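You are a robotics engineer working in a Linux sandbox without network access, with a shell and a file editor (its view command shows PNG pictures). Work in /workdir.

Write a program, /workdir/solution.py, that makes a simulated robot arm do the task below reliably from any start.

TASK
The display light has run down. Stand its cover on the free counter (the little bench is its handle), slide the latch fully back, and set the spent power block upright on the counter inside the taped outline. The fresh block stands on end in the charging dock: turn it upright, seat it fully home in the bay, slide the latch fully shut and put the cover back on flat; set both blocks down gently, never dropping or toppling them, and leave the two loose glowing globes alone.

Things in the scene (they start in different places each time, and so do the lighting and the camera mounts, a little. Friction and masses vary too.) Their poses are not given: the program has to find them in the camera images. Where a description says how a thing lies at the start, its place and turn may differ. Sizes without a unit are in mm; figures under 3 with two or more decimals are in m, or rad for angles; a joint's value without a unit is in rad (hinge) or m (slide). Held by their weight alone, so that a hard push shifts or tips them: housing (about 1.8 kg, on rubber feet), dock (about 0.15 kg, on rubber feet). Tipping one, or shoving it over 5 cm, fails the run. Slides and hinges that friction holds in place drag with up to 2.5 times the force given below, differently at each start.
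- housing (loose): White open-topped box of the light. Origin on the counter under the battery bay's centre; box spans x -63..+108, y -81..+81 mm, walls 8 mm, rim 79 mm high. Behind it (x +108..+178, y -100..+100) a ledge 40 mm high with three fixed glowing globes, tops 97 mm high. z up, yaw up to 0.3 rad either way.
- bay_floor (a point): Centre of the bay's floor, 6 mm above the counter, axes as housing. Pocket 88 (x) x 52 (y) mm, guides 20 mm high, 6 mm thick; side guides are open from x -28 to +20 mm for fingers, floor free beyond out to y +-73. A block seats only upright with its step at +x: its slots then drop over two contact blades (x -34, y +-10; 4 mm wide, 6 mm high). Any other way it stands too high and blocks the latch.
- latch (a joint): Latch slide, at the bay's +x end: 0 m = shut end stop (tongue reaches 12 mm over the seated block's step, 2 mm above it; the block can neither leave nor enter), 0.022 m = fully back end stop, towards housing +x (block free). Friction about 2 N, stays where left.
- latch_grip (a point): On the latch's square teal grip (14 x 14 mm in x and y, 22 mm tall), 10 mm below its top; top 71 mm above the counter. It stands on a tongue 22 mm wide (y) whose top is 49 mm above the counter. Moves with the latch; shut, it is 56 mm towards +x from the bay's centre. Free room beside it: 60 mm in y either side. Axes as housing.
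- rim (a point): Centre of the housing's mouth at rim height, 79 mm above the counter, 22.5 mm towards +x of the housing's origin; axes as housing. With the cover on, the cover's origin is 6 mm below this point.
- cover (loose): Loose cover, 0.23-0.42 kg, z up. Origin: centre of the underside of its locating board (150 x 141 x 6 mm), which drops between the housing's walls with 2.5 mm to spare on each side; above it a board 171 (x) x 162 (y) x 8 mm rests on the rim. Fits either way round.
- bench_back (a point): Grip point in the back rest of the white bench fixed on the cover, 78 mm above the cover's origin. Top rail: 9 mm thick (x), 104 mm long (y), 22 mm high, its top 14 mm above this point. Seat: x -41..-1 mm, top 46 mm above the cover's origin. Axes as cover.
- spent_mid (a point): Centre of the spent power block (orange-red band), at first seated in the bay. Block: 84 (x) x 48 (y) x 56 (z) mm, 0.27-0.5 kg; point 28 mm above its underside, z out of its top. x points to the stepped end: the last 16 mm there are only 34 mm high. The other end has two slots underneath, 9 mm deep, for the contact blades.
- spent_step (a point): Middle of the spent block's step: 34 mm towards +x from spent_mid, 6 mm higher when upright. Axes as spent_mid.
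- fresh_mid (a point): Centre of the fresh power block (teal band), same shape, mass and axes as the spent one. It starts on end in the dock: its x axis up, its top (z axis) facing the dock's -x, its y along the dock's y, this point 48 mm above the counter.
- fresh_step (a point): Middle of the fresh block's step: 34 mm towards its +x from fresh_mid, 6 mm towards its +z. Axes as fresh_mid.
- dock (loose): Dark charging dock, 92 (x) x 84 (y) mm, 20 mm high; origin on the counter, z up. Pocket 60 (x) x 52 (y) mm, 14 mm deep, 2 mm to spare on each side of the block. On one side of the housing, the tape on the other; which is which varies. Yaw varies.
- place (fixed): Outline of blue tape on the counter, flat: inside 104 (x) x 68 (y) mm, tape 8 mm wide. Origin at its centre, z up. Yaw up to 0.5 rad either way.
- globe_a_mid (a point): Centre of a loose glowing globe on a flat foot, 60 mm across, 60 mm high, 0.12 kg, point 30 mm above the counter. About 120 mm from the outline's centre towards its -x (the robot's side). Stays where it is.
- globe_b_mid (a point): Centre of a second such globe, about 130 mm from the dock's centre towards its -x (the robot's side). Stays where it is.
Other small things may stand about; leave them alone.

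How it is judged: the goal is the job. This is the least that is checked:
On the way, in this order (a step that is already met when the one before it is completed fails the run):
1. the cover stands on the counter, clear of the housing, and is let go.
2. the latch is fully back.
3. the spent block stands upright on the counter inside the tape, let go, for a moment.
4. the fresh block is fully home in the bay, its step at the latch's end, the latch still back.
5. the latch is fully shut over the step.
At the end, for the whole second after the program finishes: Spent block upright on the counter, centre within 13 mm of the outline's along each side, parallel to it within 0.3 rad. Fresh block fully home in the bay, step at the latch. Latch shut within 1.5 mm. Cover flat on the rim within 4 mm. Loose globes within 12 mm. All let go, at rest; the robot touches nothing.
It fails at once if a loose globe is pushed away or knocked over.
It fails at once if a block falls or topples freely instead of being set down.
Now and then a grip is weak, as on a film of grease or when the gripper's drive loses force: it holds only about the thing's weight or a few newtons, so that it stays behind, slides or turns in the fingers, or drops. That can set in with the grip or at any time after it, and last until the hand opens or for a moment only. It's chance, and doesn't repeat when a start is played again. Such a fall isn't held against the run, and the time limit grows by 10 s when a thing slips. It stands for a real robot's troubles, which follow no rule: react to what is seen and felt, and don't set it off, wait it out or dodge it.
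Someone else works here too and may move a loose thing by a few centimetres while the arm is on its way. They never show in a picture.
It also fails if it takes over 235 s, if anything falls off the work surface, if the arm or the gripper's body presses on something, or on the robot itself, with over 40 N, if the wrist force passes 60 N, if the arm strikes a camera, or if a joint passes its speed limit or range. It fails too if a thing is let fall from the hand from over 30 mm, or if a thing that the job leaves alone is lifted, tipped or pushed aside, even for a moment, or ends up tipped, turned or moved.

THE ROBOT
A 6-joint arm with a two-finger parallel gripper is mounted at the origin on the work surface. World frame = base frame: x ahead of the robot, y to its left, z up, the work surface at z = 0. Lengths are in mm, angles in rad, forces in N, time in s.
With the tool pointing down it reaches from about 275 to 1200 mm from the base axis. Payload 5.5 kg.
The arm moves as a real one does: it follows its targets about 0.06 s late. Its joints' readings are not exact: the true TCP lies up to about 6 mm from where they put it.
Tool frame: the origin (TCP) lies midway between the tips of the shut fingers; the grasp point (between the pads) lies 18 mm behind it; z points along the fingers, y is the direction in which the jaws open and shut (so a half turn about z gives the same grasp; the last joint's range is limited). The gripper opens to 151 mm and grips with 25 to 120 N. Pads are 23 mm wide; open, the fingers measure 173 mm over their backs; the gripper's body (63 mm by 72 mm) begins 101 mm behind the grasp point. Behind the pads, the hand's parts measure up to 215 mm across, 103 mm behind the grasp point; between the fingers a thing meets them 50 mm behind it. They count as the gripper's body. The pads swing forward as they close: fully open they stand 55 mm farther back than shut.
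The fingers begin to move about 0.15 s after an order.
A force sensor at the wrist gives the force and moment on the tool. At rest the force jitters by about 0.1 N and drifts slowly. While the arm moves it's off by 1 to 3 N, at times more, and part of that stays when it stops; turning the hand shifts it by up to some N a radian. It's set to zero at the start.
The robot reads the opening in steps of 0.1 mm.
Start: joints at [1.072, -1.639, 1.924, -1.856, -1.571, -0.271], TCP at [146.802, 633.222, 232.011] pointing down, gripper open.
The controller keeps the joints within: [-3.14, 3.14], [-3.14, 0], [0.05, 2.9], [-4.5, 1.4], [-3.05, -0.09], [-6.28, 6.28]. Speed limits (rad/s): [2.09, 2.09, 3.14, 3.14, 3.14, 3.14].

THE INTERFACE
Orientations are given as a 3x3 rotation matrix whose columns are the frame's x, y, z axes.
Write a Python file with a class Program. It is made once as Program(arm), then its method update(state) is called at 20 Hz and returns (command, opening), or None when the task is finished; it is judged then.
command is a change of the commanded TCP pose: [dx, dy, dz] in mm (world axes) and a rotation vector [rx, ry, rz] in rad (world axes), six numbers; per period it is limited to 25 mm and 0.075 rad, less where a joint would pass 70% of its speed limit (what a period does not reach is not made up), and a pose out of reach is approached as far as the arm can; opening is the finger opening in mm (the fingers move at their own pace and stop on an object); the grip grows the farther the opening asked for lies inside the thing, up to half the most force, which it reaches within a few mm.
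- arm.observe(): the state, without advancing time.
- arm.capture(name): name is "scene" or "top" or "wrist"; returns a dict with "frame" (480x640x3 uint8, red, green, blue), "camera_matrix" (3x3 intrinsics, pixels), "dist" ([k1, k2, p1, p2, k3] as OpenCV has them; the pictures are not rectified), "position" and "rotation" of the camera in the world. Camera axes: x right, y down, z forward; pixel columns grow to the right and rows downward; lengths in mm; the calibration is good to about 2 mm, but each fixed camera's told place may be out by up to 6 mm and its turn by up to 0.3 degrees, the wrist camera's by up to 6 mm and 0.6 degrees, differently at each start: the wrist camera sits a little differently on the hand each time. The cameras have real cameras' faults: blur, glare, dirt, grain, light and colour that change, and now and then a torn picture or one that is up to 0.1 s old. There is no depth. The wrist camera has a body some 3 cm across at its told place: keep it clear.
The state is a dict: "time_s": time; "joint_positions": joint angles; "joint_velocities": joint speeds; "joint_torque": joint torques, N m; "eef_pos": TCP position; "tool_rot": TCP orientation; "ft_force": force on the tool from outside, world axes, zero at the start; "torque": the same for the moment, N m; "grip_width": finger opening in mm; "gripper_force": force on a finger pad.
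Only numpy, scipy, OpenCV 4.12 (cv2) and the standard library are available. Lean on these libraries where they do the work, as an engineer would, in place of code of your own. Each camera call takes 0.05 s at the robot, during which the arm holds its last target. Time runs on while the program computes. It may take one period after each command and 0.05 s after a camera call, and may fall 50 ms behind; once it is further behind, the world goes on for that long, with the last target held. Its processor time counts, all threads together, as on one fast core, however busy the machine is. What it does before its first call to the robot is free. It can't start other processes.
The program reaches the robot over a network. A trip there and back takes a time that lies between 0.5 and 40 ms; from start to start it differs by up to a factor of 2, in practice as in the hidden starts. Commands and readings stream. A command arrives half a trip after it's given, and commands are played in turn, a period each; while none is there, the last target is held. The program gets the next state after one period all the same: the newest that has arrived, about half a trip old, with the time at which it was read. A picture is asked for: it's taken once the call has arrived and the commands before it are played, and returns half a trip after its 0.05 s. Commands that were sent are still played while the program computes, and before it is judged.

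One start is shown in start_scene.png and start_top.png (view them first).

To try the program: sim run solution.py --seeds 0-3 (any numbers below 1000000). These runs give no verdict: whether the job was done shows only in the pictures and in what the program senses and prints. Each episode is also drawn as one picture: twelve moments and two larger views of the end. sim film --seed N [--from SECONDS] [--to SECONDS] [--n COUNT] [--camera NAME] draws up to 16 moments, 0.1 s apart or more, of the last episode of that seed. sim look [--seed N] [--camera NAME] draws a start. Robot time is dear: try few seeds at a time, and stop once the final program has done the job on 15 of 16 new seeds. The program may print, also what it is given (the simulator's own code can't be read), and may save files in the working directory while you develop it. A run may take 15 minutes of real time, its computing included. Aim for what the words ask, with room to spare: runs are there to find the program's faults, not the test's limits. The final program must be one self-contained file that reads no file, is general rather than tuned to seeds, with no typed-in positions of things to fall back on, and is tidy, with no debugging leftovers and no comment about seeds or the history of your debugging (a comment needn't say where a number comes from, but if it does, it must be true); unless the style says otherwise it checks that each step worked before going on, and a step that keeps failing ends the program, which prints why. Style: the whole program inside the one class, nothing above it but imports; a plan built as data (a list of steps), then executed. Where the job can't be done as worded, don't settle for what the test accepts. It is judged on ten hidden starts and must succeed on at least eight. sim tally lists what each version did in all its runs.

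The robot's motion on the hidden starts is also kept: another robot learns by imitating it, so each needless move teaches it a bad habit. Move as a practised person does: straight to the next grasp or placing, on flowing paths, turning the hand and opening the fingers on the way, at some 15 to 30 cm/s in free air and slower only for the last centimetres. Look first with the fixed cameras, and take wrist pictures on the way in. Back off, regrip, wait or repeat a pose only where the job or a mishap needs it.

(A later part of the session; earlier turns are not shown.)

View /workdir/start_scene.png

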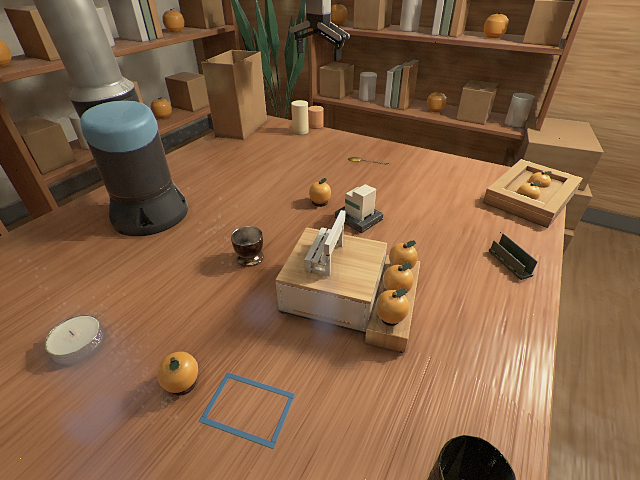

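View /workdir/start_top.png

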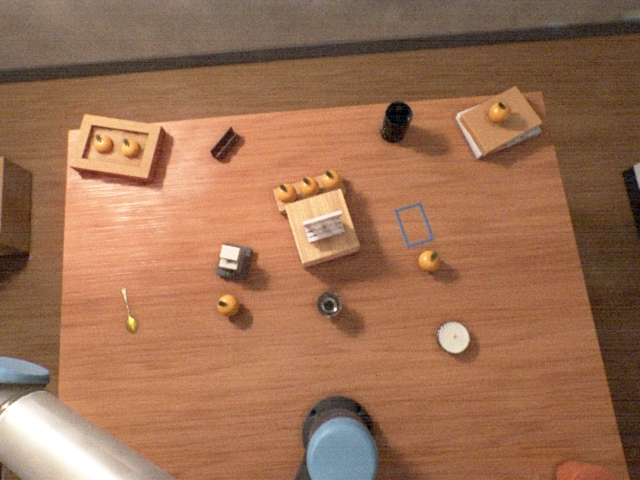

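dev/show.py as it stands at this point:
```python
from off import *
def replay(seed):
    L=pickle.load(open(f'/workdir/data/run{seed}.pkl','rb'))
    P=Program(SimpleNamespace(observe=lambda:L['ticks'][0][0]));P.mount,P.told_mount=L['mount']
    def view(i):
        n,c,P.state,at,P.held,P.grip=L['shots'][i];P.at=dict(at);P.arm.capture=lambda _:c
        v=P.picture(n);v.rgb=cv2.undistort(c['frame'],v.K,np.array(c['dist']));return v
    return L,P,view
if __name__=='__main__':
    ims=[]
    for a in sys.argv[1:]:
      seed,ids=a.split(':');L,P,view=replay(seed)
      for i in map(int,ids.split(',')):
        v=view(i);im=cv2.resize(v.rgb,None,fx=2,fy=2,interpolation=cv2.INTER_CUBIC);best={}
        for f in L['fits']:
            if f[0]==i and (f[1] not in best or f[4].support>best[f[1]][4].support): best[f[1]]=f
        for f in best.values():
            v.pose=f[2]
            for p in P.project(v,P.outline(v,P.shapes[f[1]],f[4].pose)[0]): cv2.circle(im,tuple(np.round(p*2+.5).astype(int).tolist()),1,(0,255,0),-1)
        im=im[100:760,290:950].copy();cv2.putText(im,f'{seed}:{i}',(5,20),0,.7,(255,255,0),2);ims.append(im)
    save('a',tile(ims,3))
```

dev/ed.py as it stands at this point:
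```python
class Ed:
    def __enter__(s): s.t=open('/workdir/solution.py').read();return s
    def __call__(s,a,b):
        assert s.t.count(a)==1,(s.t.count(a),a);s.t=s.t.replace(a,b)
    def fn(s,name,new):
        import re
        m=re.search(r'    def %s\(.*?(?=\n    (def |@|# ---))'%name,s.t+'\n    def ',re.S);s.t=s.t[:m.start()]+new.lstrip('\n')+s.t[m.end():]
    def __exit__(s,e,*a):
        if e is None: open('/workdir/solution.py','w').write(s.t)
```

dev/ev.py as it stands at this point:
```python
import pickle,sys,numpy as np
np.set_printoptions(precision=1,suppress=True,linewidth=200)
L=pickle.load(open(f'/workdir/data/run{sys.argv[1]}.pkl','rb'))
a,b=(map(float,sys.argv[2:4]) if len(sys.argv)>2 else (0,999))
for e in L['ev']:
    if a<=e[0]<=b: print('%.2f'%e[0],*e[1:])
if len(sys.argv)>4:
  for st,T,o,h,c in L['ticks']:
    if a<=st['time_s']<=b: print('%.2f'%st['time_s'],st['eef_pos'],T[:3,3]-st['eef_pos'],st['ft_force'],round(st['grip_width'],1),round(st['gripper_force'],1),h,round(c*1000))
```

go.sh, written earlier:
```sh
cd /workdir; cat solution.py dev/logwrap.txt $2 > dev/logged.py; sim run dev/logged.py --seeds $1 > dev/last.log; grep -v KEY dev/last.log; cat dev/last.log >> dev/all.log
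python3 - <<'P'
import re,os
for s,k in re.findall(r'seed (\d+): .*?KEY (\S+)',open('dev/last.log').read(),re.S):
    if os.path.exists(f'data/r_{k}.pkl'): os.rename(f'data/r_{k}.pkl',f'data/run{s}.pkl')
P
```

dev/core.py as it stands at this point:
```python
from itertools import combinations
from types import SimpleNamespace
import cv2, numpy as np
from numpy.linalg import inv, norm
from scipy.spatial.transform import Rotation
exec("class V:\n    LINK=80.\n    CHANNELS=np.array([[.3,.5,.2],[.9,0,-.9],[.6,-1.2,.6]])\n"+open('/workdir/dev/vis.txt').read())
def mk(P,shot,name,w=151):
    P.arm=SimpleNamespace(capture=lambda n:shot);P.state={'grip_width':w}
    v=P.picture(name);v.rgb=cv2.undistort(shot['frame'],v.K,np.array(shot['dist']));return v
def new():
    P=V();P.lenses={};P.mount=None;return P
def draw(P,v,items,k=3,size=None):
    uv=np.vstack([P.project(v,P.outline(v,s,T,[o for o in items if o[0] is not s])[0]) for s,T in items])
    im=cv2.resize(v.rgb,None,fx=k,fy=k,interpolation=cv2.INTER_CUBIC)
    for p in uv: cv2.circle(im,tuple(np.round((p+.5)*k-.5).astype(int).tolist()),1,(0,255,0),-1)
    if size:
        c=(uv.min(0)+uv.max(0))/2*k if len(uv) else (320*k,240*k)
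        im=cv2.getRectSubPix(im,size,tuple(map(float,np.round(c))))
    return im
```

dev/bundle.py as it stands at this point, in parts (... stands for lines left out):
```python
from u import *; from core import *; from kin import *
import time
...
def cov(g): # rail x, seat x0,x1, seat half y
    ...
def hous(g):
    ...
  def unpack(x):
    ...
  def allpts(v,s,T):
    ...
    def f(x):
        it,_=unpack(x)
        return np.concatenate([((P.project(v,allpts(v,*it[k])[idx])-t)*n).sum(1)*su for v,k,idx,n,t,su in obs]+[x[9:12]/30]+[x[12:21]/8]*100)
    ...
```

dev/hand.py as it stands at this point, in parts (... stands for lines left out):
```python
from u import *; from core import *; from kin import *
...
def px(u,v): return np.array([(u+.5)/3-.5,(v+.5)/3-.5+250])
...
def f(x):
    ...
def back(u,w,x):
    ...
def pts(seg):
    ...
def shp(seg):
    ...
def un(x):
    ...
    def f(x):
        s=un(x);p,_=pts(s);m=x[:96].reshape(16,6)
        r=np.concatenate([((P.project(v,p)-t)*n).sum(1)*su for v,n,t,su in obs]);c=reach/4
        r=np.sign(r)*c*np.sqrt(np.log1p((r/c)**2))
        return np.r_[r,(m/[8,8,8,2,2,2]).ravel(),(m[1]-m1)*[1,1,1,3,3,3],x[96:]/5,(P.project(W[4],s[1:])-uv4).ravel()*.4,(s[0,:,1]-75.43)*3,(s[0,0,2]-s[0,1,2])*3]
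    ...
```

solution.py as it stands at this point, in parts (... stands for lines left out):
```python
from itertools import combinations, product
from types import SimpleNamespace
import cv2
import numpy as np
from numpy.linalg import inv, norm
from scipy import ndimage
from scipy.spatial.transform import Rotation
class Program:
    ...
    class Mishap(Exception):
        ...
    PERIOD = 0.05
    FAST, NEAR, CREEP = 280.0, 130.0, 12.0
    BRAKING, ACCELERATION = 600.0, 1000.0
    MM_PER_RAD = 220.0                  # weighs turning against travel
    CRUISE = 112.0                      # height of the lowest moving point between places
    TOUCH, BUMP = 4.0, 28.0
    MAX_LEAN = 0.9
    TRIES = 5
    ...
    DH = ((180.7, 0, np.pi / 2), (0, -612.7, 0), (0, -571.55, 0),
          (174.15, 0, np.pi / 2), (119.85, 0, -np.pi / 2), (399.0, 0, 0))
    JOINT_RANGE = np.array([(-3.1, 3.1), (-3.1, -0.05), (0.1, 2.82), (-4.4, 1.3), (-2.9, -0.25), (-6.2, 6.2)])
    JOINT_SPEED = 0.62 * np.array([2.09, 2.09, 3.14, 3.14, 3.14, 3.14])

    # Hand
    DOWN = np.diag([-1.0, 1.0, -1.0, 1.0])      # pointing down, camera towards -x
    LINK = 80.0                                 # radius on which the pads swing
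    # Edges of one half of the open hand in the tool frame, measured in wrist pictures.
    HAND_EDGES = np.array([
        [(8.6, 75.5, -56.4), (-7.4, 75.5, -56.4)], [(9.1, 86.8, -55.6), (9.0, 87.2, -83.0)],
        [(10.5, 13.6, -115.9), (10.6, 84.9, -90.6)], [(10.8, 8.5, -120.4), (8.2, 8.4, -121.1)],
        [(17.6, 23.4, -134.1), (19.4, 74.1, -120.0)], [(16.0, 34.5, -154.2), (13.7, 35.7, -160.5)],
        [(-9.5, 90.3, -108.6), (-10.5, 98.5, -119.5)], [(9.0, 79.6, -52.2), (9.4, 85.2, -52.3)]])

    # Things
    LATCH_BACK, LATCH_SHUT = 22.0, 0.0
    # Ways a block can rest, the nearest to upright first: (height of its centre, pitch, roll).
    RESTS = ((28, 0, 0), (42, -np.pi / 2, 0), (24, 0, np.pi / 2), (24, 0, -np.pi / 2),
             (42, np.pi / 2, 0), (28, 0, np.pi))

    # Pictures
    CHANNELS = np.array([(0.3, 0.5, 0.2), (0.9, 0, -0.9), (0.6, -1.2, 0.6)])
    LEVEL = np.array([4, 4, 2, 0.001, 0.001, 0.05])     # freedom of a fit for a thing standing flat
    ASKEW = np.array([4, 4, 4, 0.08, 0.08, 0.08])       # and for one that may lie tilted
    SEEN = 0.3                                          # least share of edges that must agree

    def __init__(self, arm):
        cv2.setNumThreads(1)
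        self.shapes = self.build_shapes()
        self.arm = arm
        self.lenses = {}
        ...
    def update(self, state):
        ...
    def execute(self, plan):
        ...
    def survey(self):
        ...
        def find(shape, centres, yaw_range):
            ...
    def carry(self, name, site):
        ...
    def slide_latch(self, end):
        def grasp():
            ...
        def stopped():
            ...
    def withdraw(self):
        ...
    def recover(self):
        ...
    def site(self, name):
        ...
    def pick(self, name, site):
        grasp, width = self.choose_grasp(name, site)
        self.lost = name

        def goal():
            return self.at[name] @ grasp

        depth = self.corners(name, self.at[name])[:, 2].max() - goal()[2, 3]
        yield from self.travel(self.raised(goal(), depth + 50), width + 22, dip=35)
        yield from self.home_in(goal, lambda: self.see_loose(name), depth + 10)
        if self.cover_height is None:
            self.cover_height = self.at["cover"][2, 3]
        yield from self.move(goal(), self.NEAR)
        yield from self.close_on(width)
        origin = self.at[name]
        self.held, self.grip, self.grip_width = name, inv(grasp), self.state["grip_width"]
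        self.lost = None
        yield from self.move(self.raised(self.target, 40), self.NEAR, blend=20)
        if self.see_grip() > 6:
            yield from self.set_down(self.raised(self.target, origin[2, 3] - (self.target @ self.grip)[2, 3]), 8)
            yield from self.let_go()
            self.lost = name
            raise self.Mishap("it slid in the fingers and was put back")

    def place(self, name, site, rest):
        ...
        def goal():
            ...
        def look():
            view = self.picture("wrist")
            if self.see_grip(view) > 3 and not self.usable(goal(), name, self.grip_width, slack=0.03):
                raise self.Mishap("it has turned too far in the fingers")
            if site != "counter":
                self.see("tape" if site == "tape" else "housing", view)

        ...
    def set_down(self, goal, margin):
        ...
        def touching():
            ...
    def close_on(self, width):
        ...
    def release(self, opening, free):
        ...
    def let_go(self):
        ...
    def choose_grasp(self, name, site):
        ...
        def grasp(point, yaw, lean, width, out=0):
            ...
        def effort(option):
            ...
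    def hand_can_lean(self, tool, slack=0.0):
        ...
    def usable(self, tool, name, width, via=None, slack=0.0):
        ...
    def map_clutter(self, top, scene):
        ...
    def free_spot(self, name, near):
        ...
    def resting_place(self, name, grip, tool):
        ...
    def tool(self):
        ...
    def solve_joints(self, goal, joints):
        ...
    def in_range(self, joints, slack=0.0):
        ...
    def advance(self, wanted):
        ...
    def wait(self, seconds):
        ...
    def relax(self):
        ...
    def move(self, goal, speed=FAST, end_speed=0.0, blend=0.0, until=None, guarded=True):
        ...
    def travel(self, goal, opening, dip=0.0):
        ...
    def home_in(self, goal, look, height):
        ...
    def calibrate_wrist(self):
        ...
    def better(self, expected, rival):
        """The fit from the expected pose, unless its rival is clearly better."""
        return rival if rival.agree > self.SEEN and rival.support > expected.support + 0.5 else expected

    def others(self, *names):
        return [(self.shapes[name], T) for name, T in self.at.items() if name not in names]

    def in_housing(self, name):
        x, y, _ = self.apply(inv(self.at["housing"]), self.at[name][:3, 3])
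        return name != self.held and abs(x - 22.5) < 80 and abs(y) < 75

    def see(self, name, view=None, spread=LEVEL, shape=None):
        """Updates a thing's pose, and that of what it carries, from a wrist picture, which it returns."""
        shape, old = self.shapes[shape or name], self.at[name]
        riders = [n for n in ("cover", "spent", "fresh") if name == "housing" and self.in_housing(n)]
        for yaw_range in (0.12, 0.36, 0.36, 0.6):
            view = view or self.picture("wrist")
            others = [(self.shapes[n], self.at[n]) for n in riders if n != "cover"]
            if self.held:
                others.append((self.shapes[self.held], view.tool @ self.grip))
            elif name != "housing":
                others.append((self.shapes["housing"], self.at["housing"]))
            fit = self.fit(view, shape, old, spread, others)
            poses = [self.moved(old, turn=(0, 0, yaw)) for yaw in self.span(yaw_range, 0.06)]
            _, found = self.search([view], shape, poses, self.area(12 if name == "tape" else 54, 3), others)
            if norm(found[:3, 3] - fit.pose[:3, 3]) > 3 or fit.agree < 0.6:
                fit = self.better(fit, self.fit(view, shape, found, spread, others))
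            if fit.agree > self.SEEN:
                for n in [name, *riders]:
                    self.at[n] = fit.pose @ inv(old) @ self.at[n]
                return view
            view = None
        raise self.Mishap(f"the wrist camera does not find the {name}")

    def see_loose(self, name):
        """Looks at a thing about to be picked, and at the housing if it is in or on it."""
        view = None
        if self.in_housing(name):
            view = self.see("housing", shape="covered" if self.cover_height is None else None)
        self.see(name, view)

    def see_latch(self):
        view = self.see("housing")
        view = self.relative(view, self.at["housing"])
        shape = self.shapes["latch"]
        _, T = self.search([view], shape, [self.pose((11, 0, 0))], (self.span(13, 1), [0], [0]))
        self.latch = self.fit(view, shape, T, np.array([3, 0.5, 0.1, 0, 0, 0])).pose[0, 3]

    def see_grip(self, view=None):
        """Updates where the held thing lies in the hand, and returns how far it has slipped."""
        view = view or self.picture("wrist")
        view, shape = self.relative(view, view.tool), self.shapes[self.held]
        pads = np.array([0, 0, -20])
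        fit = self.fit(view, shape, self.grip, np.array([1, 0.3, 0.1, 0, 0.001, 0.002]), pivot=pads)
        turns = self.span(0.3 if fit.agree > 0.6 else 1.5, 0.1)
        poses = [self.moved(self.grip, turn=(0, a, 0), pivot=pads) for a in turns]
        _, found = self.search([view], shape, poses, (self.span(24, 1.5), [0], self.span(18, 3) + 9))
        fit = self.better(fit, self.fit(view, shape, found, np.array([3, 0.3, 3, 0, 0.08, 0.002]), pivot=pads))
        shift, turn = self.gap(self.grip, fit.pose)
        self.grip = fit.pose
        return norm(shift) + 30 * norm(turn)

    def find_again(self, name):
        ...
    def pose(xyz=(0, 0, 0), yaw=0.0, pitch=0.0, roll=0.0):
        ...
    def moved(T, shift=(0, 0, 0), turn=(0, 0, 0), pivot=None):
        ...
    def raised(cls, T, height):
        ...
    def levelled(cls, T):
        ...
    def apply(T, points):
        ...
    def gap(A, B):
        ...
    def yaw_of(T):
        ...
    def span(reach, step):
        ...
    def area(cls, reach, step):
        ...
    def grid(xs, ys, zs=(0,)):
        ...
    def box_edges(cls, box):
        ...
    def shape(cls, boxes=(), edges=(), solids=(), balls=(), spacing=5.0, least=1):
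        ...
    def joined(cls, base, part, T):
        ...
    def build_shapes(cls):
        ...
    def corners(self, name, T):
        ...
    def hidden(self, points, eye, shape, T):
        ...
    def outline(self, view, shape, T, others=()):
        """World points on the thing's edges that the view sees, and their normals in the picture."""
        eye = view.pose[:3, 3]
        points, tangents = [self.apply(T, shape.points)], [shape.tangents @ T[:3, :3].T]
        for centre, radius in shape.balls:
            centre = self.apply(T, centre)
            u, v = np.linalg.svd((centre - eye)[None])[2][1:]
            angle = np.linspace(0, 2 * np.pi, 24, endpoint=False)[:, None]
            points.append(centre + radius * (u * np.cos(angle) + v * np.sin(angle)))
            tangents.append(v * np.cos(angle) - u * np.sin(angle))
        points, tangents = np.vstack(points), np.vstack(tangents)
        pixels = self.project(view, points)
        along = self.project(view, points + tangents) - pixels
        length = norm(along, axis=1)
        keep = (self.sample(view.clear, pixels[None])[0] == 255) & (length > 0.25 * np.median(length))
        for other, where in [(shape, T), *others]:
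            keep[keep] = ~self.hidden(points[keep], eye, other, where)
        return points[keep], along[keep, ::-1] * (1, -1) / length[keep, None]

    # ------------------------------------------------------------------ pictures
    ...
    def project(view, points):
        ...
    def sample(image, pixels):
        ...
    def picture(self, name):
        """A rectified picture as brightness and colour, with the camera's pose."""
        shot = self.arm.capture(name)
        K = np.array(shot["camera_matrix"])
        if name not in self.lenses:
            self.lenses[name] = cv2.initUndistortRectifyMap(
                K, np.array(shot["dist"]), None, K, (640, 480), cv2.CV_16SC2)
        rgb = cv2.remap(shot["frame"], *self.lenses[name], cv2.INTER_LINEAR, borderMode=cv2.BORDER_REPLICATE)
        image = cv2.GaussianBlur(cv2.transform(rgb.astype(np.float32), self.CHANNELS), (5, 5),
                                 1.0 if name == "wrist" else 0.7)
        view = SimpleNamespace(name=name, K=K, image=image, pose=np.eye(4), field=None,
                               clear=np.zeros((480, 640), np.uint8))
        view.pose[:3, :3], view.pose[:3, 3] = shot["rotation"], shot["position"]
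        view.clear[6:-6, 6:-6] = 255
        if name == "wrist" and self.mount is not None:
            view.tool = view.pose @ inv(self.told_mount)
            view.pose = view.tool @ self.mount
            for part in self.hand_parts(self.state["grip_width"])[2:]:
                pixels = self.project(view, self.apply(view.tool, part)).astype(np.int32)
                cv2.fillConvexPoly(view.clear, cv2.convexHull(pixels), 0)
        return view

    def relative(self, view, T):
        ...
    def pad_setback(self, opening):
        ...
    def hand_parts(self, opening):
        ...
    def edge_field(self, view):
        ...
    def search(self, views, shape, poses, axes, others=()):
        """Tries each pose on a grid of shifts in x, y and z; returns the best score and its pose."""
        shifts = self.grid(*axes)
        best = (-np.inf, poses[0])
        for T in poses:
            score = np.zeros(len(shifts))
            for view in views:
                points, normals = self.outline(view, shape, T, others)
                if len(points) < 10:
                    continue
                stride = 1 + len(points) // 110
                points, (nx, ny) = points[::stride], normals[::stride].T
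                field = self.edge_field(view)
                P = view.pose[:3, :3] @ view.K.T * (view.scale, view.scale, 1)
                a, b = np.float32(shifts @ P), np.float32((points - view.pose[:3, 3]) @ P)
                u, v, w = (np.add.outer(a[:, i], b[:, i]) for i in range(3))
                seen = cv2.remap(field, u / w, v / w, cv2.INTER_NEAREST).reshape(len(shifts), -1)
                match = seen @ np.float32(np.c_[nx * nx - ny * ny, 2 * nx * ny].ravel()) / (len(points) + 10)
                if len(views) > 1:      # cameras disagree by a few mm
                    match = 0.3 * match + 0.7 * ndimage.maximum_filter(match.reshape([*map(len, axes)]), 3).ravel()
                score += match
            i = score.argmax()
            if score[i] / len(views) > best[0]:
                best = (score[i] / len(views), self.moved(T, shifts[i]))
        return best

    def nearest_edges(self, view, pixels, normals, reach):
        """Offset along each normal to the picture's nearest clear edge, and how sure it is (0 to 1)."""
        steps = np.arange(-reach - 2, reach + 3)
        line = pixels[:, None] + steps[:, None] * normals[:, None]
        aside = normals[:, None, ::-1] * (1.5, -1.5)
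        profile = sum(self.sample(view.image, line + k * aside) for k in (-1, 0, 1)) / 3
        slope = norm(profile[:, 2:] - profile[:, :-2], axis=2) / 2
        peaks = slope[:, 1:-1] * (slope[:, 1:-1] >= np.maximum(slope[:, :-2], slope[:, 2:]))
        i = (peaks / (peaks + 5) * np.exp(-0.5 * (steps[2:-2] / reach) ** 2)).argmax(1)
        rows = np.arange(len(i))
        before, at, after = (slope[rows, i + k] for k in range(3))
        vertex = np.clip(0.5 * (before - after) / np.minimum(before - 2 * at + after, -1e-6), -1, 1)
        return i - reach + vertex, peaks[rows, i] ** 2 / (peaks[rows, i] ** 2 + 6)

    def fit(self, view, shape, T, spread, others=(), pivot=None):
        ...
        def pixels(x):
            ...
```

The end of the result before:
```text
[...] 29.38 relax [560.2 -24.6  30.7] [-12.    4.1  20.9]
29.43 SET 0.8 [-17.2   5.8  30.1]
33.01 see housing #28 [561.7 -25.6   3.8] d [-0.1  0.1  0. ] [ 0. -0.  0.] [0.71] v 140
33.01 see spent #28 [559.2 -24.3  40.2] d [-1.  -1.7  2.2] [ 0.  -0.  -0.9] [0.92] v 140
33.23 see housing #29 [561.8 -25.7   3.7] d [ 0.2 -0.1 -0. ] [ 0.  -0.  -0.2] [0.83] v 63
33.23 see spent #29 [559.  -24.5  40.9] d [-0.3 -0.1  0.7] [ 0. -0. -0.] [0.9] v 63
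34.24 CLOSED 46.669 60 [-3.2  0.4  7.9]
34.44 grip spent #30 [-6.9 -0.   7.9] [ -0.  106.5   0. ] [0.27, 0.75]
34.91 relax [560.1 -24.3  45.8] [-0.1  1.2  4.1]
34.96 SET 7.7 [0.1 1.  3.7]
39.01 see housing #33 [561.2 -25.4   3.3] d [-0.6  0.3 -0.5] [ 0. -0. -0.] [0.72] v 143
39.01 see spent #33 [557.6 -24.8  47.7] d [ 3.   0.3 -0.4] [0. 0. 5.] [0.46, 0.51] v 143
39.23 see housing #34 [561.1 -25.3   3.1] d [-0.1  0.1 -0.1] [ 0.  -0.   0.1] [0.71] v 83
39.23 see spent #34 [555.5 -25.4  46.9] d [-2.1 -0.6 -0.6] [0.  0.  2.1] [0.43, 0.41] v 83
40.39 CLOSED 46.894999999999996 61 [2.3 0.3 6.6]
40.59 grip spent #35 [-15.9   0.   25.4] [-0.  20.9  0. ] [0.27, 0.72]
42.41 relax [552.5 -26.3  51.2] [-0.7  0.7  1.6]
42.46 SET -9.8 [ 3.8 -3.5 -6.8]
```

```bash
cd /workdir/dev; python3 show.py 1:14,15,19,20,25,30; python3 - <<'E'
from show import *
L,P,view=replay(1)
for i in (13,14,15,19,20,25,30):
    v=view(i);T=P.at['spent'] if not P.held else v.tool@P.grip
    for k in range(3):
        f=P.fit(v,P.shapes['spent'],T,P.ASKEW,[(P.shapes['housing'],P.at['housing'])]);T=f.pose
    print(i,round(f.agree,2),round(f.support,1),T[:3,3],(inv(v.tool)@T)[:3,3],T[2,:3],[round(f[4].support,1) for f in L['fits'] if f[0]==i])
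E
```

View /workdir/pics/a.png

```text
13 0.87 9.4 [561.95 -24.5   40.55] [26.25  0.76 44.03] [0.05 0.03 1.  ] [np.float64(7.0), np.float64(8.9)]
14 0.85 9.3 [560.52 -24.86  40.88] [ 8.07  0.83 39.51] [0.   0.03 1.  ] [np.float64(4.9), np.float64(9.4)]
15 0.82 7.6 [560.16 -25.22  39.4 ] [ 0.65  0.19 -5.28] [-0.03  0.    1.  ] [np.float64(6.3), np.float64(8.3)]
19 0.9 9.6 [559.99 -24.69  41.01] [ 1.33  0.52 47.22] [0.   0.02 1.  ] [np.float64(6.5), np.float64(9.5)]
20 0.87 8.2 [561.72 -24.95  49.43] [-1.35 -0.44 -6.55] [ 0.04 -0.02  1.  ] [np.float64(4.3), np.float64(5.9)]
25 0.87 7.9 [560.6  -24.69  41.6 ] [-0.79 -0.46 -7.27] [ 0.03 -0.02  1.  ] [np.float64(4.5), np.float64(5.9)]
30 0.37 2.1 [559.43 -23.97  49.55] [ 0.07  0.32 -6.67] [0.01 0.03 1.  ] [np.float64(0.9), np.float64(6.0)]
```

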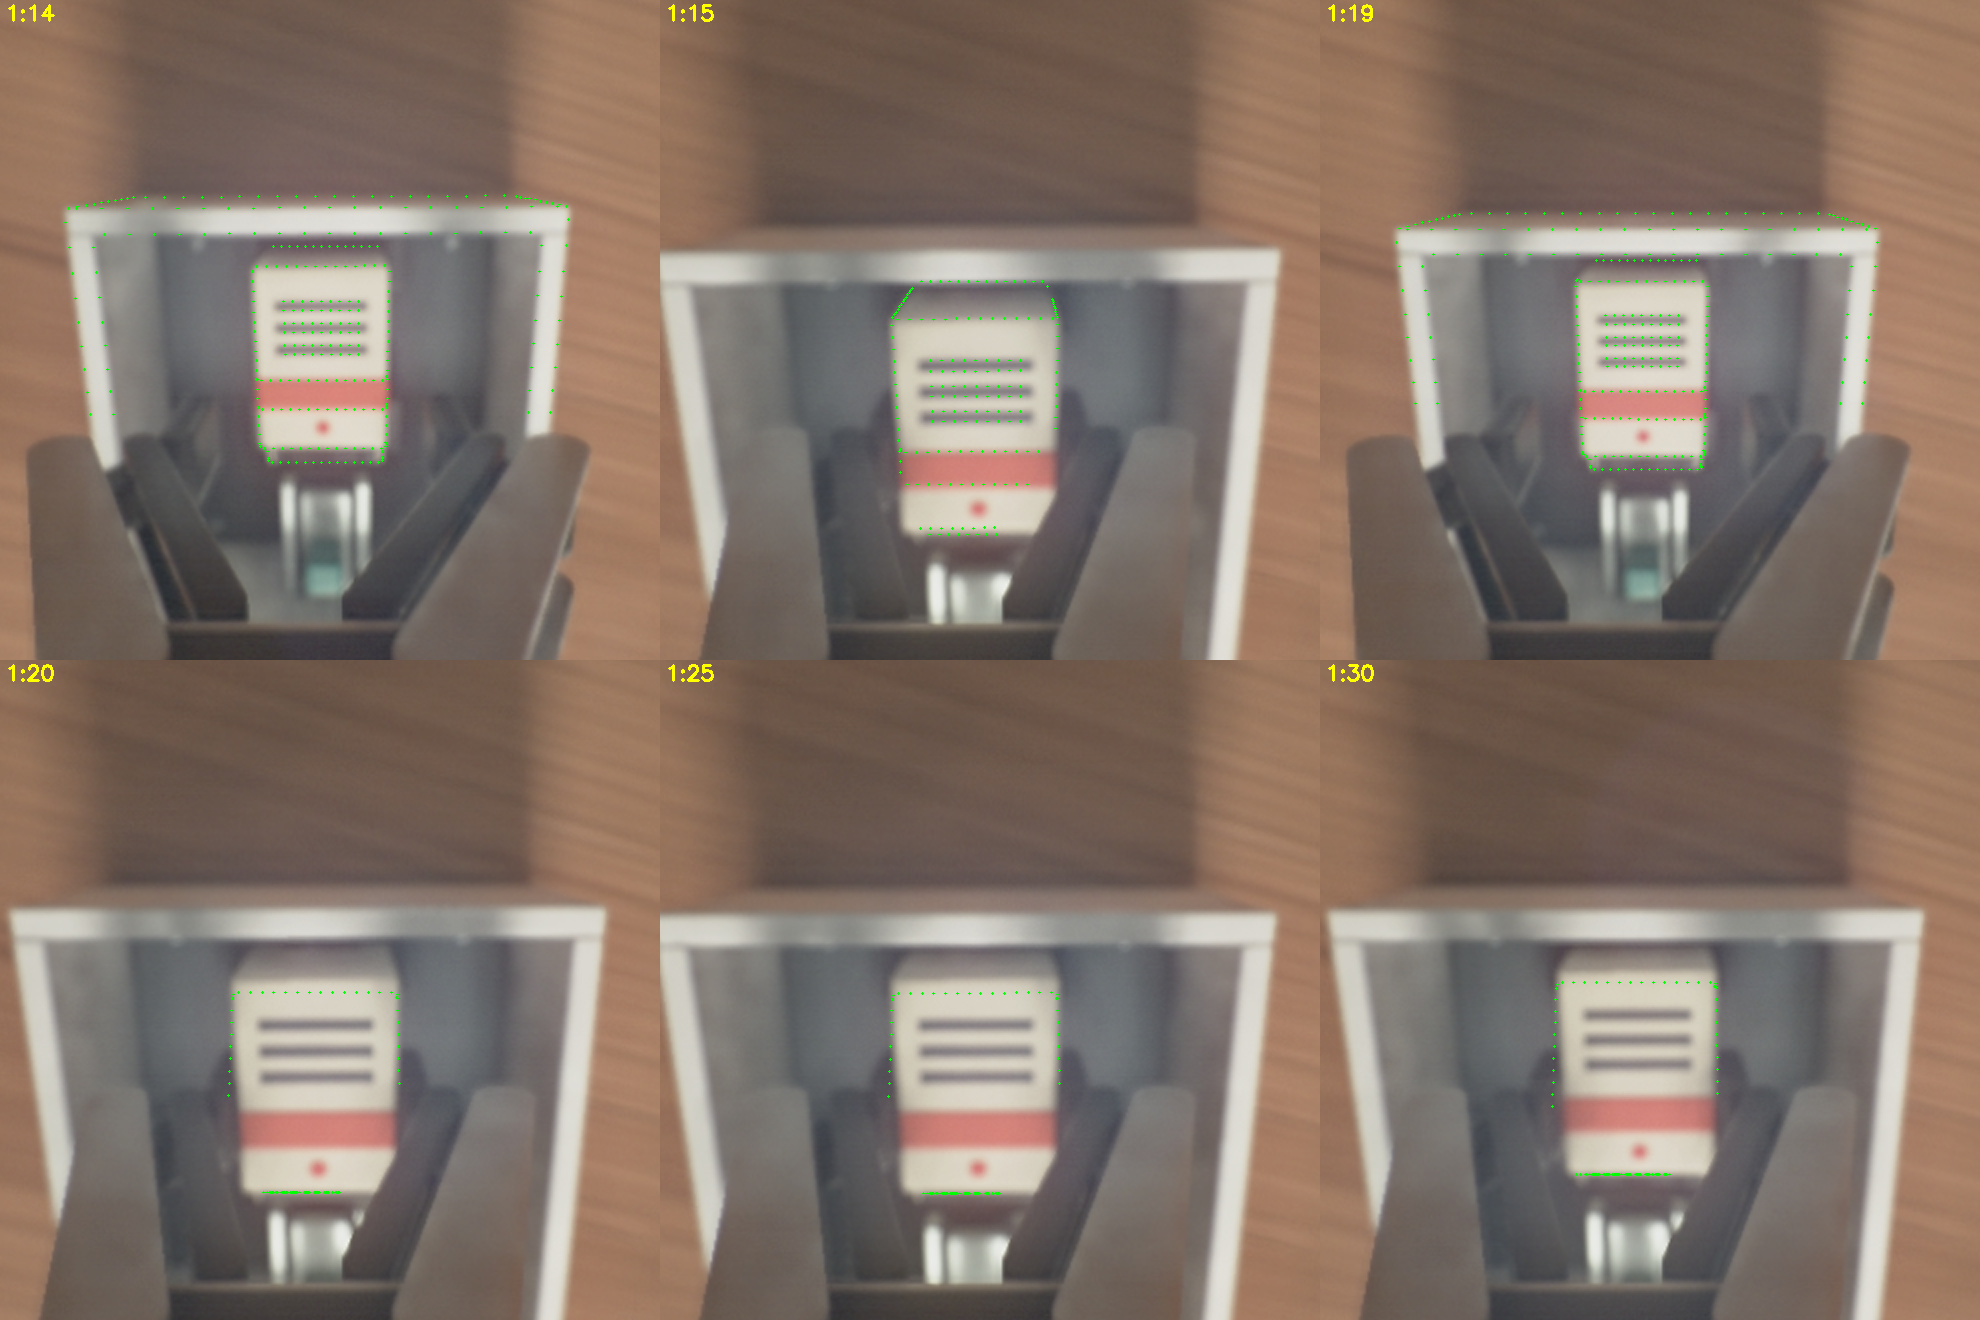

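```bash
cd /workdir/dev; cp ../data/run1.pkl ../data/run901.pkl; python3 - <<'E'
from ed import Ed
with Ed() as e:
    e('''        image = cv2.GaussianBlur(cv2.transform(rgb.astype(np.float32), self.CHANNELS), (5, 5),
                                 1.0 if name == "wrist" else 0.7)
        view = SimpleNamespace(name=name, K=K, image=image, pose=np.eye(4), field=None,''','''        image = cv2.GaussianBlur(cv2.transform(rgb.astype(np.float32), self.CHANNELS), (5, 5), 0.7)
        light = cv2.GaussianBlur(cv2.LUT(rgb, np.float32(np.linspace(0, 1, 256) ** self.GAMMA)), (5, 5), 1.0)
        view = SimpleNamespace(name=name, K=K, image=image, light=light, pose=np.eye(4), field=None,''')
    e('''        profile = sum(self.sample(view.image, line + k * aside) for k in (-1, 0, 1)) / 3
        slope = norm(profile[:, 2:] - profile[:, :-2], axis=2) / 2
''','''        # Blur spreads evenly to both sides of an edge only in linear light.
        profile = sum(self.sample(view.light, line + k * aside) for k in (-1, 0, 1)) / 3
        gain = 255 / self.GAMMA * (profile.mean((1, 2)) + 0.005) ** (1 / self.GAMMA - 1)
        slope = gain[:, None] * norm((profile[:, 2:] - profile[:, :-2]) @ self.CHANNELS.T, axis=2) / 2
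''')
    e('''    LEVEL = np''','''    GAMMA = 2.2
    LEVEL = np''')
from show import *
L,P,view=replay(901)
for g in (1,1.6,2.2,3):
  P.GAMMA=g;print('gamma',g)
  for i in (4,9,10,12,13,14,15,19,20,25):
    v=view(i);n='cover' if i==4 else 'spent';T=P.at[n] if not P.held else v.tool@P.grip;H=P.at['housing']
    for k in range(3):
        f=P.fit(v,P.shapes[n],T,P.LEVEL,[(P.shapes['housing'],P.at['housing'])]);T=f.pose
        h=P.fit(v,P.shapes['housing' if i>4 else 'covered'],H,P.LEVEL);H=h.pose
    print(i,round(f.agree,2),round(h.agree,2),T[:3,3],(inv(v.tool)@T)[:3,3],H[:3,3])
E
```

```text
gamma 1
4 0.93 0.84 [582.79 -20.24  77.5 ] [  0.79   0.3  107.46] [561.2  -26.28   5.01]
9 0.78 0.82 [561.1  -24.62  41.99] [ 58.48 -26.57  67.81] [561.49 -25.36   4.23]
10 0.9 0.81 [561.25 -25.42  40.71] [53.61  1.71 46.8 ] [561.56 -25.49   3.98]
12 0.94 0.82 [561.29 -25.17  41.09] [79.85  0.16 29.83] [561.5  -25.37   3.72]
13 0.85 0.96 [560.64 -25.64  41.53] [27.82  0.01 43.04] [561.33 -25.64   3.66]
14 0.94 0.67 [560.6  -25.76  41.06] [ 8.22 -0.06 39.33] [561.41 -25.69   3.6 ]
15 0.84 0.79 [560.62 -25.08  40.93] [ 0.17  0.2  -6.81] [561.57 -25.65   3.67]
19 0.91 0.83 [560.07 -25.42  41.19] [ 1.45 -0.2  47.04] [561.82 -25.72   3.65]
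20 0.78 0.81 [560.27 -24.79  48.91] [ 0.01  0.1  -6.02] [561.67 -25.66   3.68]
25 0.81 0.82 [559.51 -24.38  40.86] [ 0.19  0.13 -6.53] [561.65 -25.72   3.71]
gamma 1.6
4 0.94 0.84 [582.8  -20.38  76.95] [  0.65   0.28 108.01] [561.26 -26.4    4.56]
9 0.76 0.84 [561.33 -24.85  40.42] [ 58.3  -26.84  69.38] [561.64 -25.33   4.05]
10 0.88 0.81 [561.39 -25.35  39.68] [53.46  1.74 47.83] [561.68 -25.45   3.85]
12 0.86 0.83 [561.28 -25.17  40.82] [79.85  0.17 30.09] [561.61 -25.34   3.73]
13 0.86 0.96 [560.83 -25.61  40.76] [27.63 -0.02 43.81] [561.44 -25.6    3.62]
14 0.92 0.66 [560.85 -25.74  40.27] [ 7.98 -0.1  40.12] [561.5  -25.67   3.57]
15 0.84 0.76 [560.92 -24.93  40.17] [-0.16  0.27 -6.04] [561.62 -25.63   3.68]
19 0.9 0.82 [560.34 -25.38  40.36] [ 1.18 -0.24 47.87] [561.82 -25.71   3.53]
20 0.76 0.8 [560.48 -24.7   48.22] [-0.22  0.13 -5.34] [561.75 -25.65   3.63]
25 0.78 0.81 [559.75 -24.23  40.17] [-0.08  0.21 -5.84] [561.69 -25.71   3.69]
gamma 2.2
4 0.94 0.83 [582.83 -20.52  76.47] [  0.51   0.27 108.49] [561.32 -26.53   4.06]
9 0.71 0.85 [561.55 -25.1   38.55] [ 58.13 -27.12  71.25] [561.75 -25.32   4.  ]
10 0.83 0.83 [561.59 -25.32  38.11] [53.26  1.71 49.4 ] [561.8  -25.44   3.85]
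12 0.81 0.83 [561.3  -25.13  40.05] [79.82  0.19 30.86] [561.69 -25.32   3.76]
13 0.83 0.96 [561.15 -25.57  39.54] [27.31 -0.05 45.04] [561.5  -25.59   3.59]
14 0.85 0.66 [561.17 -25.7   39.24] [ 7.66 -0.15 41.15] [561.55 -25.66   3.52]
15 0.78 0.74 [561.16 -24.67  39.92] [-0.46  0.45 -5.79] [561.81 -25.58   3.59]
19 0.89 0.81 [560.68 -25.35  39.31] [ 0.84 -0.3  48.92] [561.84 -25.69   3.45]
20 0.74 0.76 [560.66 -24.36  48.13] [-0.49  0.4  -5.25] [561.88 -25.62   3.55]
25 0.73 0.78 [559.94 -23.89  40.01] [-0.36  0.49 -5.68] [561.83 -25.68   3.6 ]
gamma 3
4 0.94 0.82 [582.88 -20.68  75.9 ] [  0.35   0.27 109.07] [561.39 -26.69   3.46]
9 0.55 0.83 [561.78 -25.39  36.47] [ 57.95 -27.45  73.33] [561.93 -25.39   3.97]
10 0.63 0.82 [561.8  -25.3   36.45] [53.05  1.67 51.06] [561.92 -25.45   3.84]
12 0.7 0.83 [561.45 -25.2   38.12] [79.7   0.09 32.79] [561.77 -25.31   3.78]
13 0.79 0.96 [561.55 -25.51  37.9 ] [26.91 -0.11 46.67] [561.56 -25.57   3.37]
14 0.8 0.65 [561.68 -25.61  37.63] [ 7.15 -0.19 42.76] [561.6  -25.65   3.32]
15 0.59 0.66 [561.49 -24.45  39.33] [-0.84  0.58 -5.21] [561.99 -25.53   3.27]
19 0.85 0.78 [561.24 -25.26  37.6 ] [ 0.29 -0.36 50.63] [561.98 -25.62   3.27]
20 0.55 0.7 [561.07 -24.15  47.53] [-0.94  0.5  -4.65] [562.1  -25.58   3.18]
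25 0.59 0.67 [560.37 -23.66  39.21] [-0.83  0.59 -4.88] [562.   -25.64   3.27]
```

```bash
cd /workdir/dev; python3 - <<'E'
from ed import Ed
with Ed() as e:
    e('''            keep[keep] = ~self.hidden(points[keep], eye, other, where)
''','''            keep[keep] = ~self.hidden(points[keep], eye, other, where)
        keep = np.flatnonzero(keep)
        keep = keep[np.sort(np.unique(pixels[keep] // 3 @ (1, 1000), return_index=True)[1])]    # one to a spot
''')
    e('''                stride = 1 + len(points) // 110
''','''                stride = 1 + len(points) // 130
                weight = stride / np.sqrt(100 * len(points))
''')
    e(".ravel()) / (len(points) + 10)",".ravel()) * weight")
    e('''            self.cover_height = self.at["cover"][2, 3]
''','''            self.cover_height = self.at["cover"][2, 3]
            for other in ("dock", "fresh", "tape", "globe_a", "globe_b"):       # all stand on one counter
                self.at[other] = self.raised(self.at[other], self.at["housing"][2, 3])
''')
    e('''    def in_housing(self, name):
        x, y, _ = self.apply(inv(self.at["housing"]), self.at[name][:3, 3])
        return name != self.held and abs(x - 22.5) < 80 and abs(y) < 75
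''','''    def riders(self, name):
        """The things that lie in or on the named one, and so move with it."""
        centre, reach = {"housing": ((22.5, 0), (80, 75)), "dock": ((0, 0), (6, 6))}.get(name, (0, 0))
        return [n for n in ("cover", "spent", "fresh") if n != self.held
                and np.all(np.abs((inv(self.at[name]) @ self.at[n])[:2, 3] - centre) < reach)]
''')
    e('''riders = [n for n in ("cover", "spent", "fresh") if name == "housing" and self.in_housing(n)]''','riders = self.riders(name)')
    e('''for n in riders if n != "cover"]''','''for n in riders if shape is self.shapes[name]]''')
    e.fn('see_loose','''
    def see_loose(self, name):
        """Looks at a thing about to be picked, and first at what it lies in or on."""
        view = None
        if name in self.riders("housing"):
            view = self.see("housing", shape="covered" if self.cover_height is None else None)
        elif name in self.riders("dock") and self.at[name][2, 0] > 0.95:
            view = self.see("dock", shape="docked", spread=self.LEVEL * (1, 1, 0.3, 1, 1, 1))
        self.see(name, view, self.LEVEL if name == "cover" else self.PLANAR)
''')
    e('''    LEVEL = np.array([4, 4, 2, 0.001, 0.001, 0.05])     # freedom of a fit for a thing standing flat
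    ASKEW = np.array([4, 4, 4, 0.08, 0.08, 0.08])       # and for one that may lie tilted
''','''    PLANAR = np.array([4, 4, 0, 0, 0, 0.05])            # freedom of a fit: flat at a known height,
    LEVEL = np.array([4, 4, 2, 0, 0, 0.05])             # flat,
    ASKEW = np.array([4, 4, 4, 0.08, 0.08, 0.08])       # or perhaps tilted
''')
    e('''self.see("tape" if site == "tape" else "housing", view)''','''self.see("tape" if site == "tape" else "housing", view, self.LEVEL if site == "bay" else self.PLANAR)''')
    e('''        fit = self.better(fit, self.fit(view, shape, found, np.array([3, 0.3, 3, 0, 0.08, 0.002]), pivot=pads))
        shift, turn = self.gap(self.grip, fit.pose)
        self.grip = fit.pose
        return norm(shift) + 30 * norm(turn)
''','''        rivals = [self.fit(view, shape, T, np.array([3, 0.3, 3, 0, 0.08, 0.002]), pivot=pads) for T in (found, fit.pose)]
        best = self.better(fit, max(rivals, key=lambda f: f.support))
        shift, turn = self.gap(self.grip, best.pose)
        slip = max(norm(shift), 50 * norm(turn))
        self.grip = best.pose if slip > 3.5 else fit.pose
        return slip
''')
    e("np.array([1, 0.3, 0.1, 0, 0.001, 0.002])","np.array([1, 0.3, 0, 0, 0, 0.002])")
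    e("self.see_grip() > 6","self.see_grip() > 5")
    e("GAMMA = 2.2","GAMMA = 2.0")
c=open('core.py').read()
c=c.replace("def new():\n    P=V();","def new():\n    import sys;sys.path.insert(0,'/workdir');from solution import Program\n    for n in ('picture','nearest_edges','hand_parts','GAMMA'): setattr(V,n,getattr(Program,n))\n    P=V();")
open('core.py','w').write(c)
E
sed -i 's/+\[x\[9:12\]\/30\]/+[x[9:12]\/30,x[[23]]]/' bundle.py; python3 bundle.py | tail -1; sed -i 's/(m\[1\]-m1)\*\[1,1,1,3,3,3\]/(m[1]-m1)*[3,3,3,6,6,6],m.mean(0)*[3,3,3,6,6,6]/; s/(6,4,3,2,2)/(6,4,3,2,2,2,2)/' hand.py; python3 hand.py | tail -17
```

```text
2 0.173513526737882 [ 1.08 -0.58  0.12  1.73 -3.83 -1.47  0.81 -1.5   1.13] mount [ 1.83  3.22  0.42 -0.79  0.94  0.13] q [-0.    2.63  0.93 -0.04 -0.77  0.05] g [ -0.16 -41.81  50.   142.96  66.12  70.72  27.62] [-0.    0.82]
[[ 2.49 -2.91  1.1  -1.73  0.91  0.92]
 [ 1.45  3.49  0.29 -0.8   0.82  0.21]
 [ 4.52 -0.67 -1.01  0.95 -0.4  -0.6 ]
 [-1.15 -0.81  1.67 -0.76  0.85  0.36]
 [-2.13  0.23 -5.74 -0.1   1.36  1.5 ]
 [-4.28 -2.01 -2.92  0.03 -0.64 -0.91]
 [-0.61 -2.04  4.32 -0.97  0.39  1.63]
 [-0.83  2.57  0.49  0.51  1.23  1.88]
 [ 0.84  2.67  0.58  1.36  0.68 -0.28]
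 [ 0.6  -2.52  1.8   0.15 -1.69  0.08]
 [ 3.45  3.54 -3.31 -0.72 -0.09  0.93]
 [ 4.63 -0.75 -2.33  1.67 -0.07  0.15]
 [-2.65 -0.83  3.44 -1.32  0.03 -0.76]
 [ 0.63 -2.87  2.86  0.66 -1.61 -0.11]
 [ 2.79 -2.47  1.03 -1.12 -0.9  -0.26]
 [-2.33  4.68  2.9  -0.98  1.27 -0.2 ]] [ 0.46 -0.04  0.32 -0.2   0.13  0.28] [2.57 2.5  2.66 0.98 0.95 0.83] [ 1.83  3.22  0.42 -0.79  0.94  0.13]
[[[9.0, 75.5, -56.6], [-6.9, 75.5, -56.6]], [[8.7, 87.3, -55.0], [8.4, 88.0, -82.2]], [[11.0, 13.5, -116.8], [10.5, 84.9, -91.1]], [[10.6, 8.3, -120.4], [8.1, 8.2, -121.4]], [[17.7, 23.4, -134.9], [19.7, 73.7, -121.2]], [[14.7, 35.1, -153.1], [13.4, 35.9, -160.6]], [[-10.2, 90.8, -108.3], [-11.2, 99.0, -119.3]], [[8.5, 80.0, -51.7], [9.0, 85.5, -51.9]]]
```

```bash
cd /workdir/dev; python3 - <<'E'
from ed import Ed
import re
S=[[[9.0, 75.5, -56.6], [-6.9, 75.5, -56.6]], [[8.7, 87.3, -55.0], [8.4, 88.0, -82.2]], [[11.0, 13.5, -116.8], [10.5, 84.9, -91.1]], [[10.6, 8.3, -120.4], [8.1, 8.2, -121.4]], [[17.7, 23.4, -134.9], [19.7, 73.7, -121.2]], [[14.7, 35.1, -153.1], [13.4, 35.9, -160.6]], [[-10.2, 90.8, -108.3], [-11.2, 99.0, -119.3]], [[8.5, 80.0, -51.7], [9.0, 85.5, -51.9]]]
r=[str([tuple(a),tuple(b)]) for a,b in S]
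with Ed() as e:
    e.t=re.sub(r'HAND_EDGES = np.array\(\[.*?\]\]\)','HAND_EDGES = np.array([\n'+',\n'.join('        '+r[i]+', '+r[i+1] for i in range(0,8,2))+'])',e.t,1,re.S)
from show import *
L,P,view=replay(901)
for i in (15,20,25,30):
    v=view(i);print(i,P.see_grip(v),P.grip[:3,3],P.grip[:3,2])
E
python3 off.py 0 16; sh go.sh 1; python3 ev.py 1 13 99
```

```text
15 6.461132264868497 [ 0.39 -0.04 -4.25] [-0.03 -0.   -1.  ]
20 4.829459867767995 [ 1.59 -0.12 -5.89] [-0.04  0.   -1.  ]
25 5.087534441326996 [-0.12 -0.   -5.72] [-0. -0. -1.]
30 17.875167745948517 [-0.47  0.01  7.13] [-0.01 -0.   -1.  ]
0 0.32 0.04 [0.56 0.47 0.34 0.36] [ 482. -225.] -0.14 lean 0 q3 2.37 [ 2.43 -2.85  1.09]
1 0.32 0.017 [0.53 0.62 0.4  0.47] [518. 291.] -0.06 lean 40 q3 2.67 [1.65 3.78 0.46]
2 0.36 0.016 [0.59 0.52 0.39 0.41] [ 524. -282.] 0.06 lean 40 q3 2.67 [ 4.42 -0.77 -1.04]
3 0.36 0.016 [0.57 0.63 0.4  0.5 ] [473. 312.] 0.38 lean 40 q3 2.82 [-1.04 -0.87  1.61]
4 0.35 0.017 [0.56 0.59 0.42 0.53] [509. 249.] -0.16 lean 40 q3 2.7 [-2.01  0.08 -5.66]
5 0.35 0.016 [0.59 0.56 0.38 0.31] [ 518. -273.] 0.24 lean 40 q3 2.61 [-4.48 -2.02 -2.93]
6 0.36 0.017 [0.49 0.48 0.35 0.39] [ 518. -339.] 0.2 lean 40 q3 2.54 [-0.69 -2.11  4.46]
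7 0.38 0.017 [0.56 0.58 0.43 0.53] [494. 300.] -0.08 lean 40 q3 2.67 [-0.21  2.23  0.34]
8 0.35 0.016 [0.57 0.64 0.41 0.52] [467. 258.] -0.0 lean 40 q3 2.79 [1.18 2.47 0.5 ]
9 0.33 0.017 [0.56 0.43 0.33 0.38] [ 512. -312.] 0.16 lean 40 q3 2.6 [ 0.3  -2.56  1.77]
10 0.34 0.016 [0.58 0.59 0.41 0.52] [485. 282.] 0.24 lean 40 q3 2.81 [ 3.53  3.5  -3.33]
11 0.35 0.04 [0.59 0.54 0.41 0.51] [449. 243.] 0.14 lean 0 q3 2.41 [ 4.52 -0.86 -2.37]
12 0.32 0.017 [0.55 0.59 0.42 0.31] [ 536. -219.] 0.1 lean 40 q3 2.72 [-2.81 -0.78  3.41]
13 0.33 0.016 [0.58 0.56 0.41 0.31] [ 479. -264.] -0.04 lean 40 q3 2.78 [ 0.3  -2.87  2.84]
14 0.34 0.016 [0.57 0.54 0.35 0.47] [506. 264.] -0.04 lean 40 q3 2.72 [ 2.61 -2.43  0.97]
15 0.33 0.041 [0.54 0.61 0.41 0.51] [470. 240.] 0.12 lean 0 q3 2.38 [-2.31  4.63  2.89]
seed 1: ran (46.78 s, 0.33 s of it while the program computed)
  peaks (forces smoothed over 0.04 s; joint_speed as a share of its limit): {'wrist_N': 19.91, 'joint_speed': 0.54}
  printed:
    32.8 s, slide the latch shut: the hand went 27.4 mm and the latch stands at 1.6 mm
    35.9 s, slide the latch shut: the hand went 5.1 mm and the latch stands at 1.6 mm
    39.0 s, slide the latch shut: the hand went 5.1 mm and the latch stands at 0.0 mm
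    42.1 s, slide the latch shut: the hand went 5.1 mm and the latch stands at 1.5 mm
    45.2 s, slide the latch shut: the hand went 5.1 mm and the latch stands at 1.4 mm
    Giving up: could not slide the latch shut in 5 tries.
seed 1 drawn, picture: /workdir/pics/film_22_1.png
1 run
13.34 relax [639.2  -4.3  58.9] [-12.3   0.8  13.3]
13.84 see housing #12 [561.8 -25.3   4.2] d [-0.1  0.1 -0.1] [ 0.   0.  -0.1] [0.84] v 97
13.84 latch 23.5 0.58
14.31 see housing #13 [561.7 -25.6   4.1] d [-0.1 -0.3 -0.1] [0. 0. 0.] [0.96] v 158
14.31 see spent #13 [561.6 -25.5  38.1] d [-0.1  0.1  0. ] [0.  0.  0.2] [0.85] v 158
14.53 see housing #14 [561.6 -25.7   4. ] d [-0.1 -0.1 -0.1] [0.  0.  0.1] [0.64] v 75
14.53 see spent #14 [561.9 -25.6  38. ] d [ 0.3 -0.   0. ] [ 0.   0.  -0.4] [0.86] v 75
15.54 CLOSED 46.782 61 [-2.1  0.6  6.4]
15.74 grip spent #15 [0.2 0.  0. ] [ 0.  0. -0.] [0.67, 0.76, 0.76]
17.16 grip spent #16 [-0.   0.1  0. ] [ 0.  0. -0.] [0.75, 0.79, 0.79]
17.16 see tape #16 [ 520.2 -270.9    4.3] d [ 2.2 -3.9  0. ] [ 0.   0.  -0.3] [0.94] v 162
17.93 grip spent #17 [0.  0.1 0. ] [0. 0. 0.] [0.71, 0.77, 0.81]
17.93 see tape #17 [ 520.  -270.9    4.3] d [-0.2 -0.   0. ] [0.  0.  0.3] [0.86] v 57
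18.64 relax [ 520.9 -271.2   21.4] [-1.3  1.9  7.1]
18.69 SET -0.3 [-0.4  1.5  9.4]
19.34 see spent #18 [ 520.8 -271.7   32.4] d [ 0.6 -0.6  0.3] [-3.8 -3.1 -0.2] [0.86] v 130
21.71 see dock #19 [524.4 289.6   4.3] d [ 6.4 -1.4  0. ] [ 0.   0.  -0.3] [0.33, 0.66] v 163
21.71 see fresh #19 [524.3 289.7  52.3] d [-0.   0.1  0. ] [ 0.   0.  -0.2] [0.61] v 163
22.12 see dock #20 [524.3 289.7   4.2] d [-0.   0.1 -0.2] [ 0.   0.  -0.2] [0.69] v 84
22.12 see fresh #20 [524.3 289.7  52.2] d [-0.  -0.1  0. ] [0.  0.  0.2] [0.63] v 84
23.29 CLOSED 46.782 61 [-2.4 -0.1  4.7]
23.49 grip fresh #21 [0.2 0.1 0. ] [ 0. -0.  0.] [0.62, 0.39, 0.58]
25.31 grip fresh #22 [-0.6  0.1  0. ] [ 0. -0.  0.] [0.77, 0.85, 0.86]
25.31 see housing #22 [561.9 -25.1   3.4] d [ 0.3  0.6 -0.6] [ 0.   0.  -0.2] [0.67] v 206
25.93 grip fresh #23 [-0.  0.  0.] [ 0. -0. -0.] [0.78, 0.72, 0.75]
25.93 see housing #23 [561.5 -24.9   2.6] d [-0.3  0.1 -0.7] [0.  0.  0.3] [0.85] v 85
28.34 relax [546.2 -29.3  33.5] [0.9 3.  9.3]
28.39 SET -0.5 [ 0.2  3.3 13.2]
28.99 see fresh #24 [561.5 -24.6  35.9] d [ 0.1  0.3 -0.1] [ 0.1  2.2 -0.3] [0.81] v 129
29.91 see housing #25 [562.  -25.1   3.9] d [ 0.4 -0.2  1.3] [ 0.   0.  -0.2] [0.81] v 156
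29.91 latch 21.7 0.57
30.23 see housing #26 [562.  -25.2   4.2] d [-0.  -0.1  0.3] [0. 0. 0.] [0.81] v 86
30.23 latch 23.4 0.59
31.04 CLOSED 9.492 61 [-5.7  2.  11.8]
31.04 relax [638.8  -4.4  58.7] [-5.7  2.  11.8]
32.34 relax [612.4 -11.7  58.9] [ 6.5  2.7 -3.5]
32.84 see housing #27 [556.5 -26.6   4.2] d [-5.4 -1.4 -0. ] [0. 0. 0.] [0.67, 0.82] v 97
32.84 latch 1.6 0.52
33.71 see housing #28 [556.7 -26.6   4.4] d [ 0.2 -0.1  0.2] [0.  0.  0.1] [0.81] v 108
33.71 latch 1.3 0.58
34.02 see housing #29 [556.7 -26.6   4.3] d [ 0.  0. -0.] [ 0.  0. -0.] [0.81] v 79
34.02 latch 1.3 0.57
34.84 CLOSED 9.379 61 [-2.5  2.4  9.8]
34.84 relax [612.5 -11.5  58.9] [-2.5  2.4  9.8]
35.44 relax [607.6 -13.   59.2] [ 7.   2.7 -2.8]
35.94 see housing #30 [551.8 -27.9   4.1] d [-4.9 -1.3 -0.2] [ 0.  0. -0.] [0.62, 0.82] v 97
35.94 latch 1.6 0.6
36.81 see housing #31 [552.  -27.9   4.3] d [ 0.2 -0.   0.2] [ 0.  0. -0.] [0.79] v 108
36.81 latch 1.4 0.59
37.12 see housing #32 [552.  -27.9   4.3] d [0. 0. 0.] [0. 0. 0.] [0.81] v 81
37.12 latch 1.4 0.59
37.94 CLOSED 9.379 61 [-2.8  2.9  9.8]
37.94 relax [607.8 -12.8  58.9] [-2.8  2.9  9.8]
38.54 relax [602.9 -14.3  59.2] [ 7.6  2.9 -3. ]
39.04 see housing #33 [547.1 -29.2   4.1] d [-4.9 -1.3 -0.2] [ 0.   0.  -0.1] [0.61, 0.8] v 97
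39.04 latch 0.0 0.52
39.91 see housing #34 [547.2 -29.3   4.3] d [ 0.2 -0.   0.1] [0. 0. 0.] [0.8] v 108
39.91 latch -0.4 0.49
40.23 see housing #35 [547.3 -29.3   4.3] d [ 0.  -0.1  0. ] [ 0.  0. -0.] [0.81] v 81
40.23 latch 1.2 0.59
41.04 CLOSED 9.492 61 [-2.7  3.4 10.5]
41.04 relax [602.9 -14.2  58.8] [-2.7  3.4 10.5]
41.64 relax [598.  -15.7  59.1] [ 6.6  2.7 -3.3]
42.14 see housing #36 [542.4 -30.6   4. ] d [-4.8 -1.2 -0.3] [0. 0. 0.] [0.6, 0.81] v 97
42.14 latch 1.5 0.62
43.01 see housing #37 [542.6 -30.6   4.3] d [ 0.2 -0.   0.2] [0. 0. 0.] [0.82] v 108
43.01 latch 1.6 0.51
43.33 see housing #38 [542.6 -30.6   4.3] d [-0.1  0.  -0. ] [ 0.   0.  -0.1] [0.83] v 81
43.33 latch 1.3 0.59
44.14 CLOSED 9.379 61 [-2.4  2.2  9.8]
44.14 relax [598.4 -15.6  58.8] [-2.4  2.2  9.8]
44.74 relax [593.5 -17.   59.1] [ 7.   2.7 -3.5]
45.24 see housing #39 [537.7 -31.9   4. ] d [-4.9 -1.3 -0.3] [0. 0. 0.] [0.66, 0.81] v 97
45.24 latch 1.4 0.58
<stdin>:6: DeprecationWarning: 'count' is passed as positional argument
```

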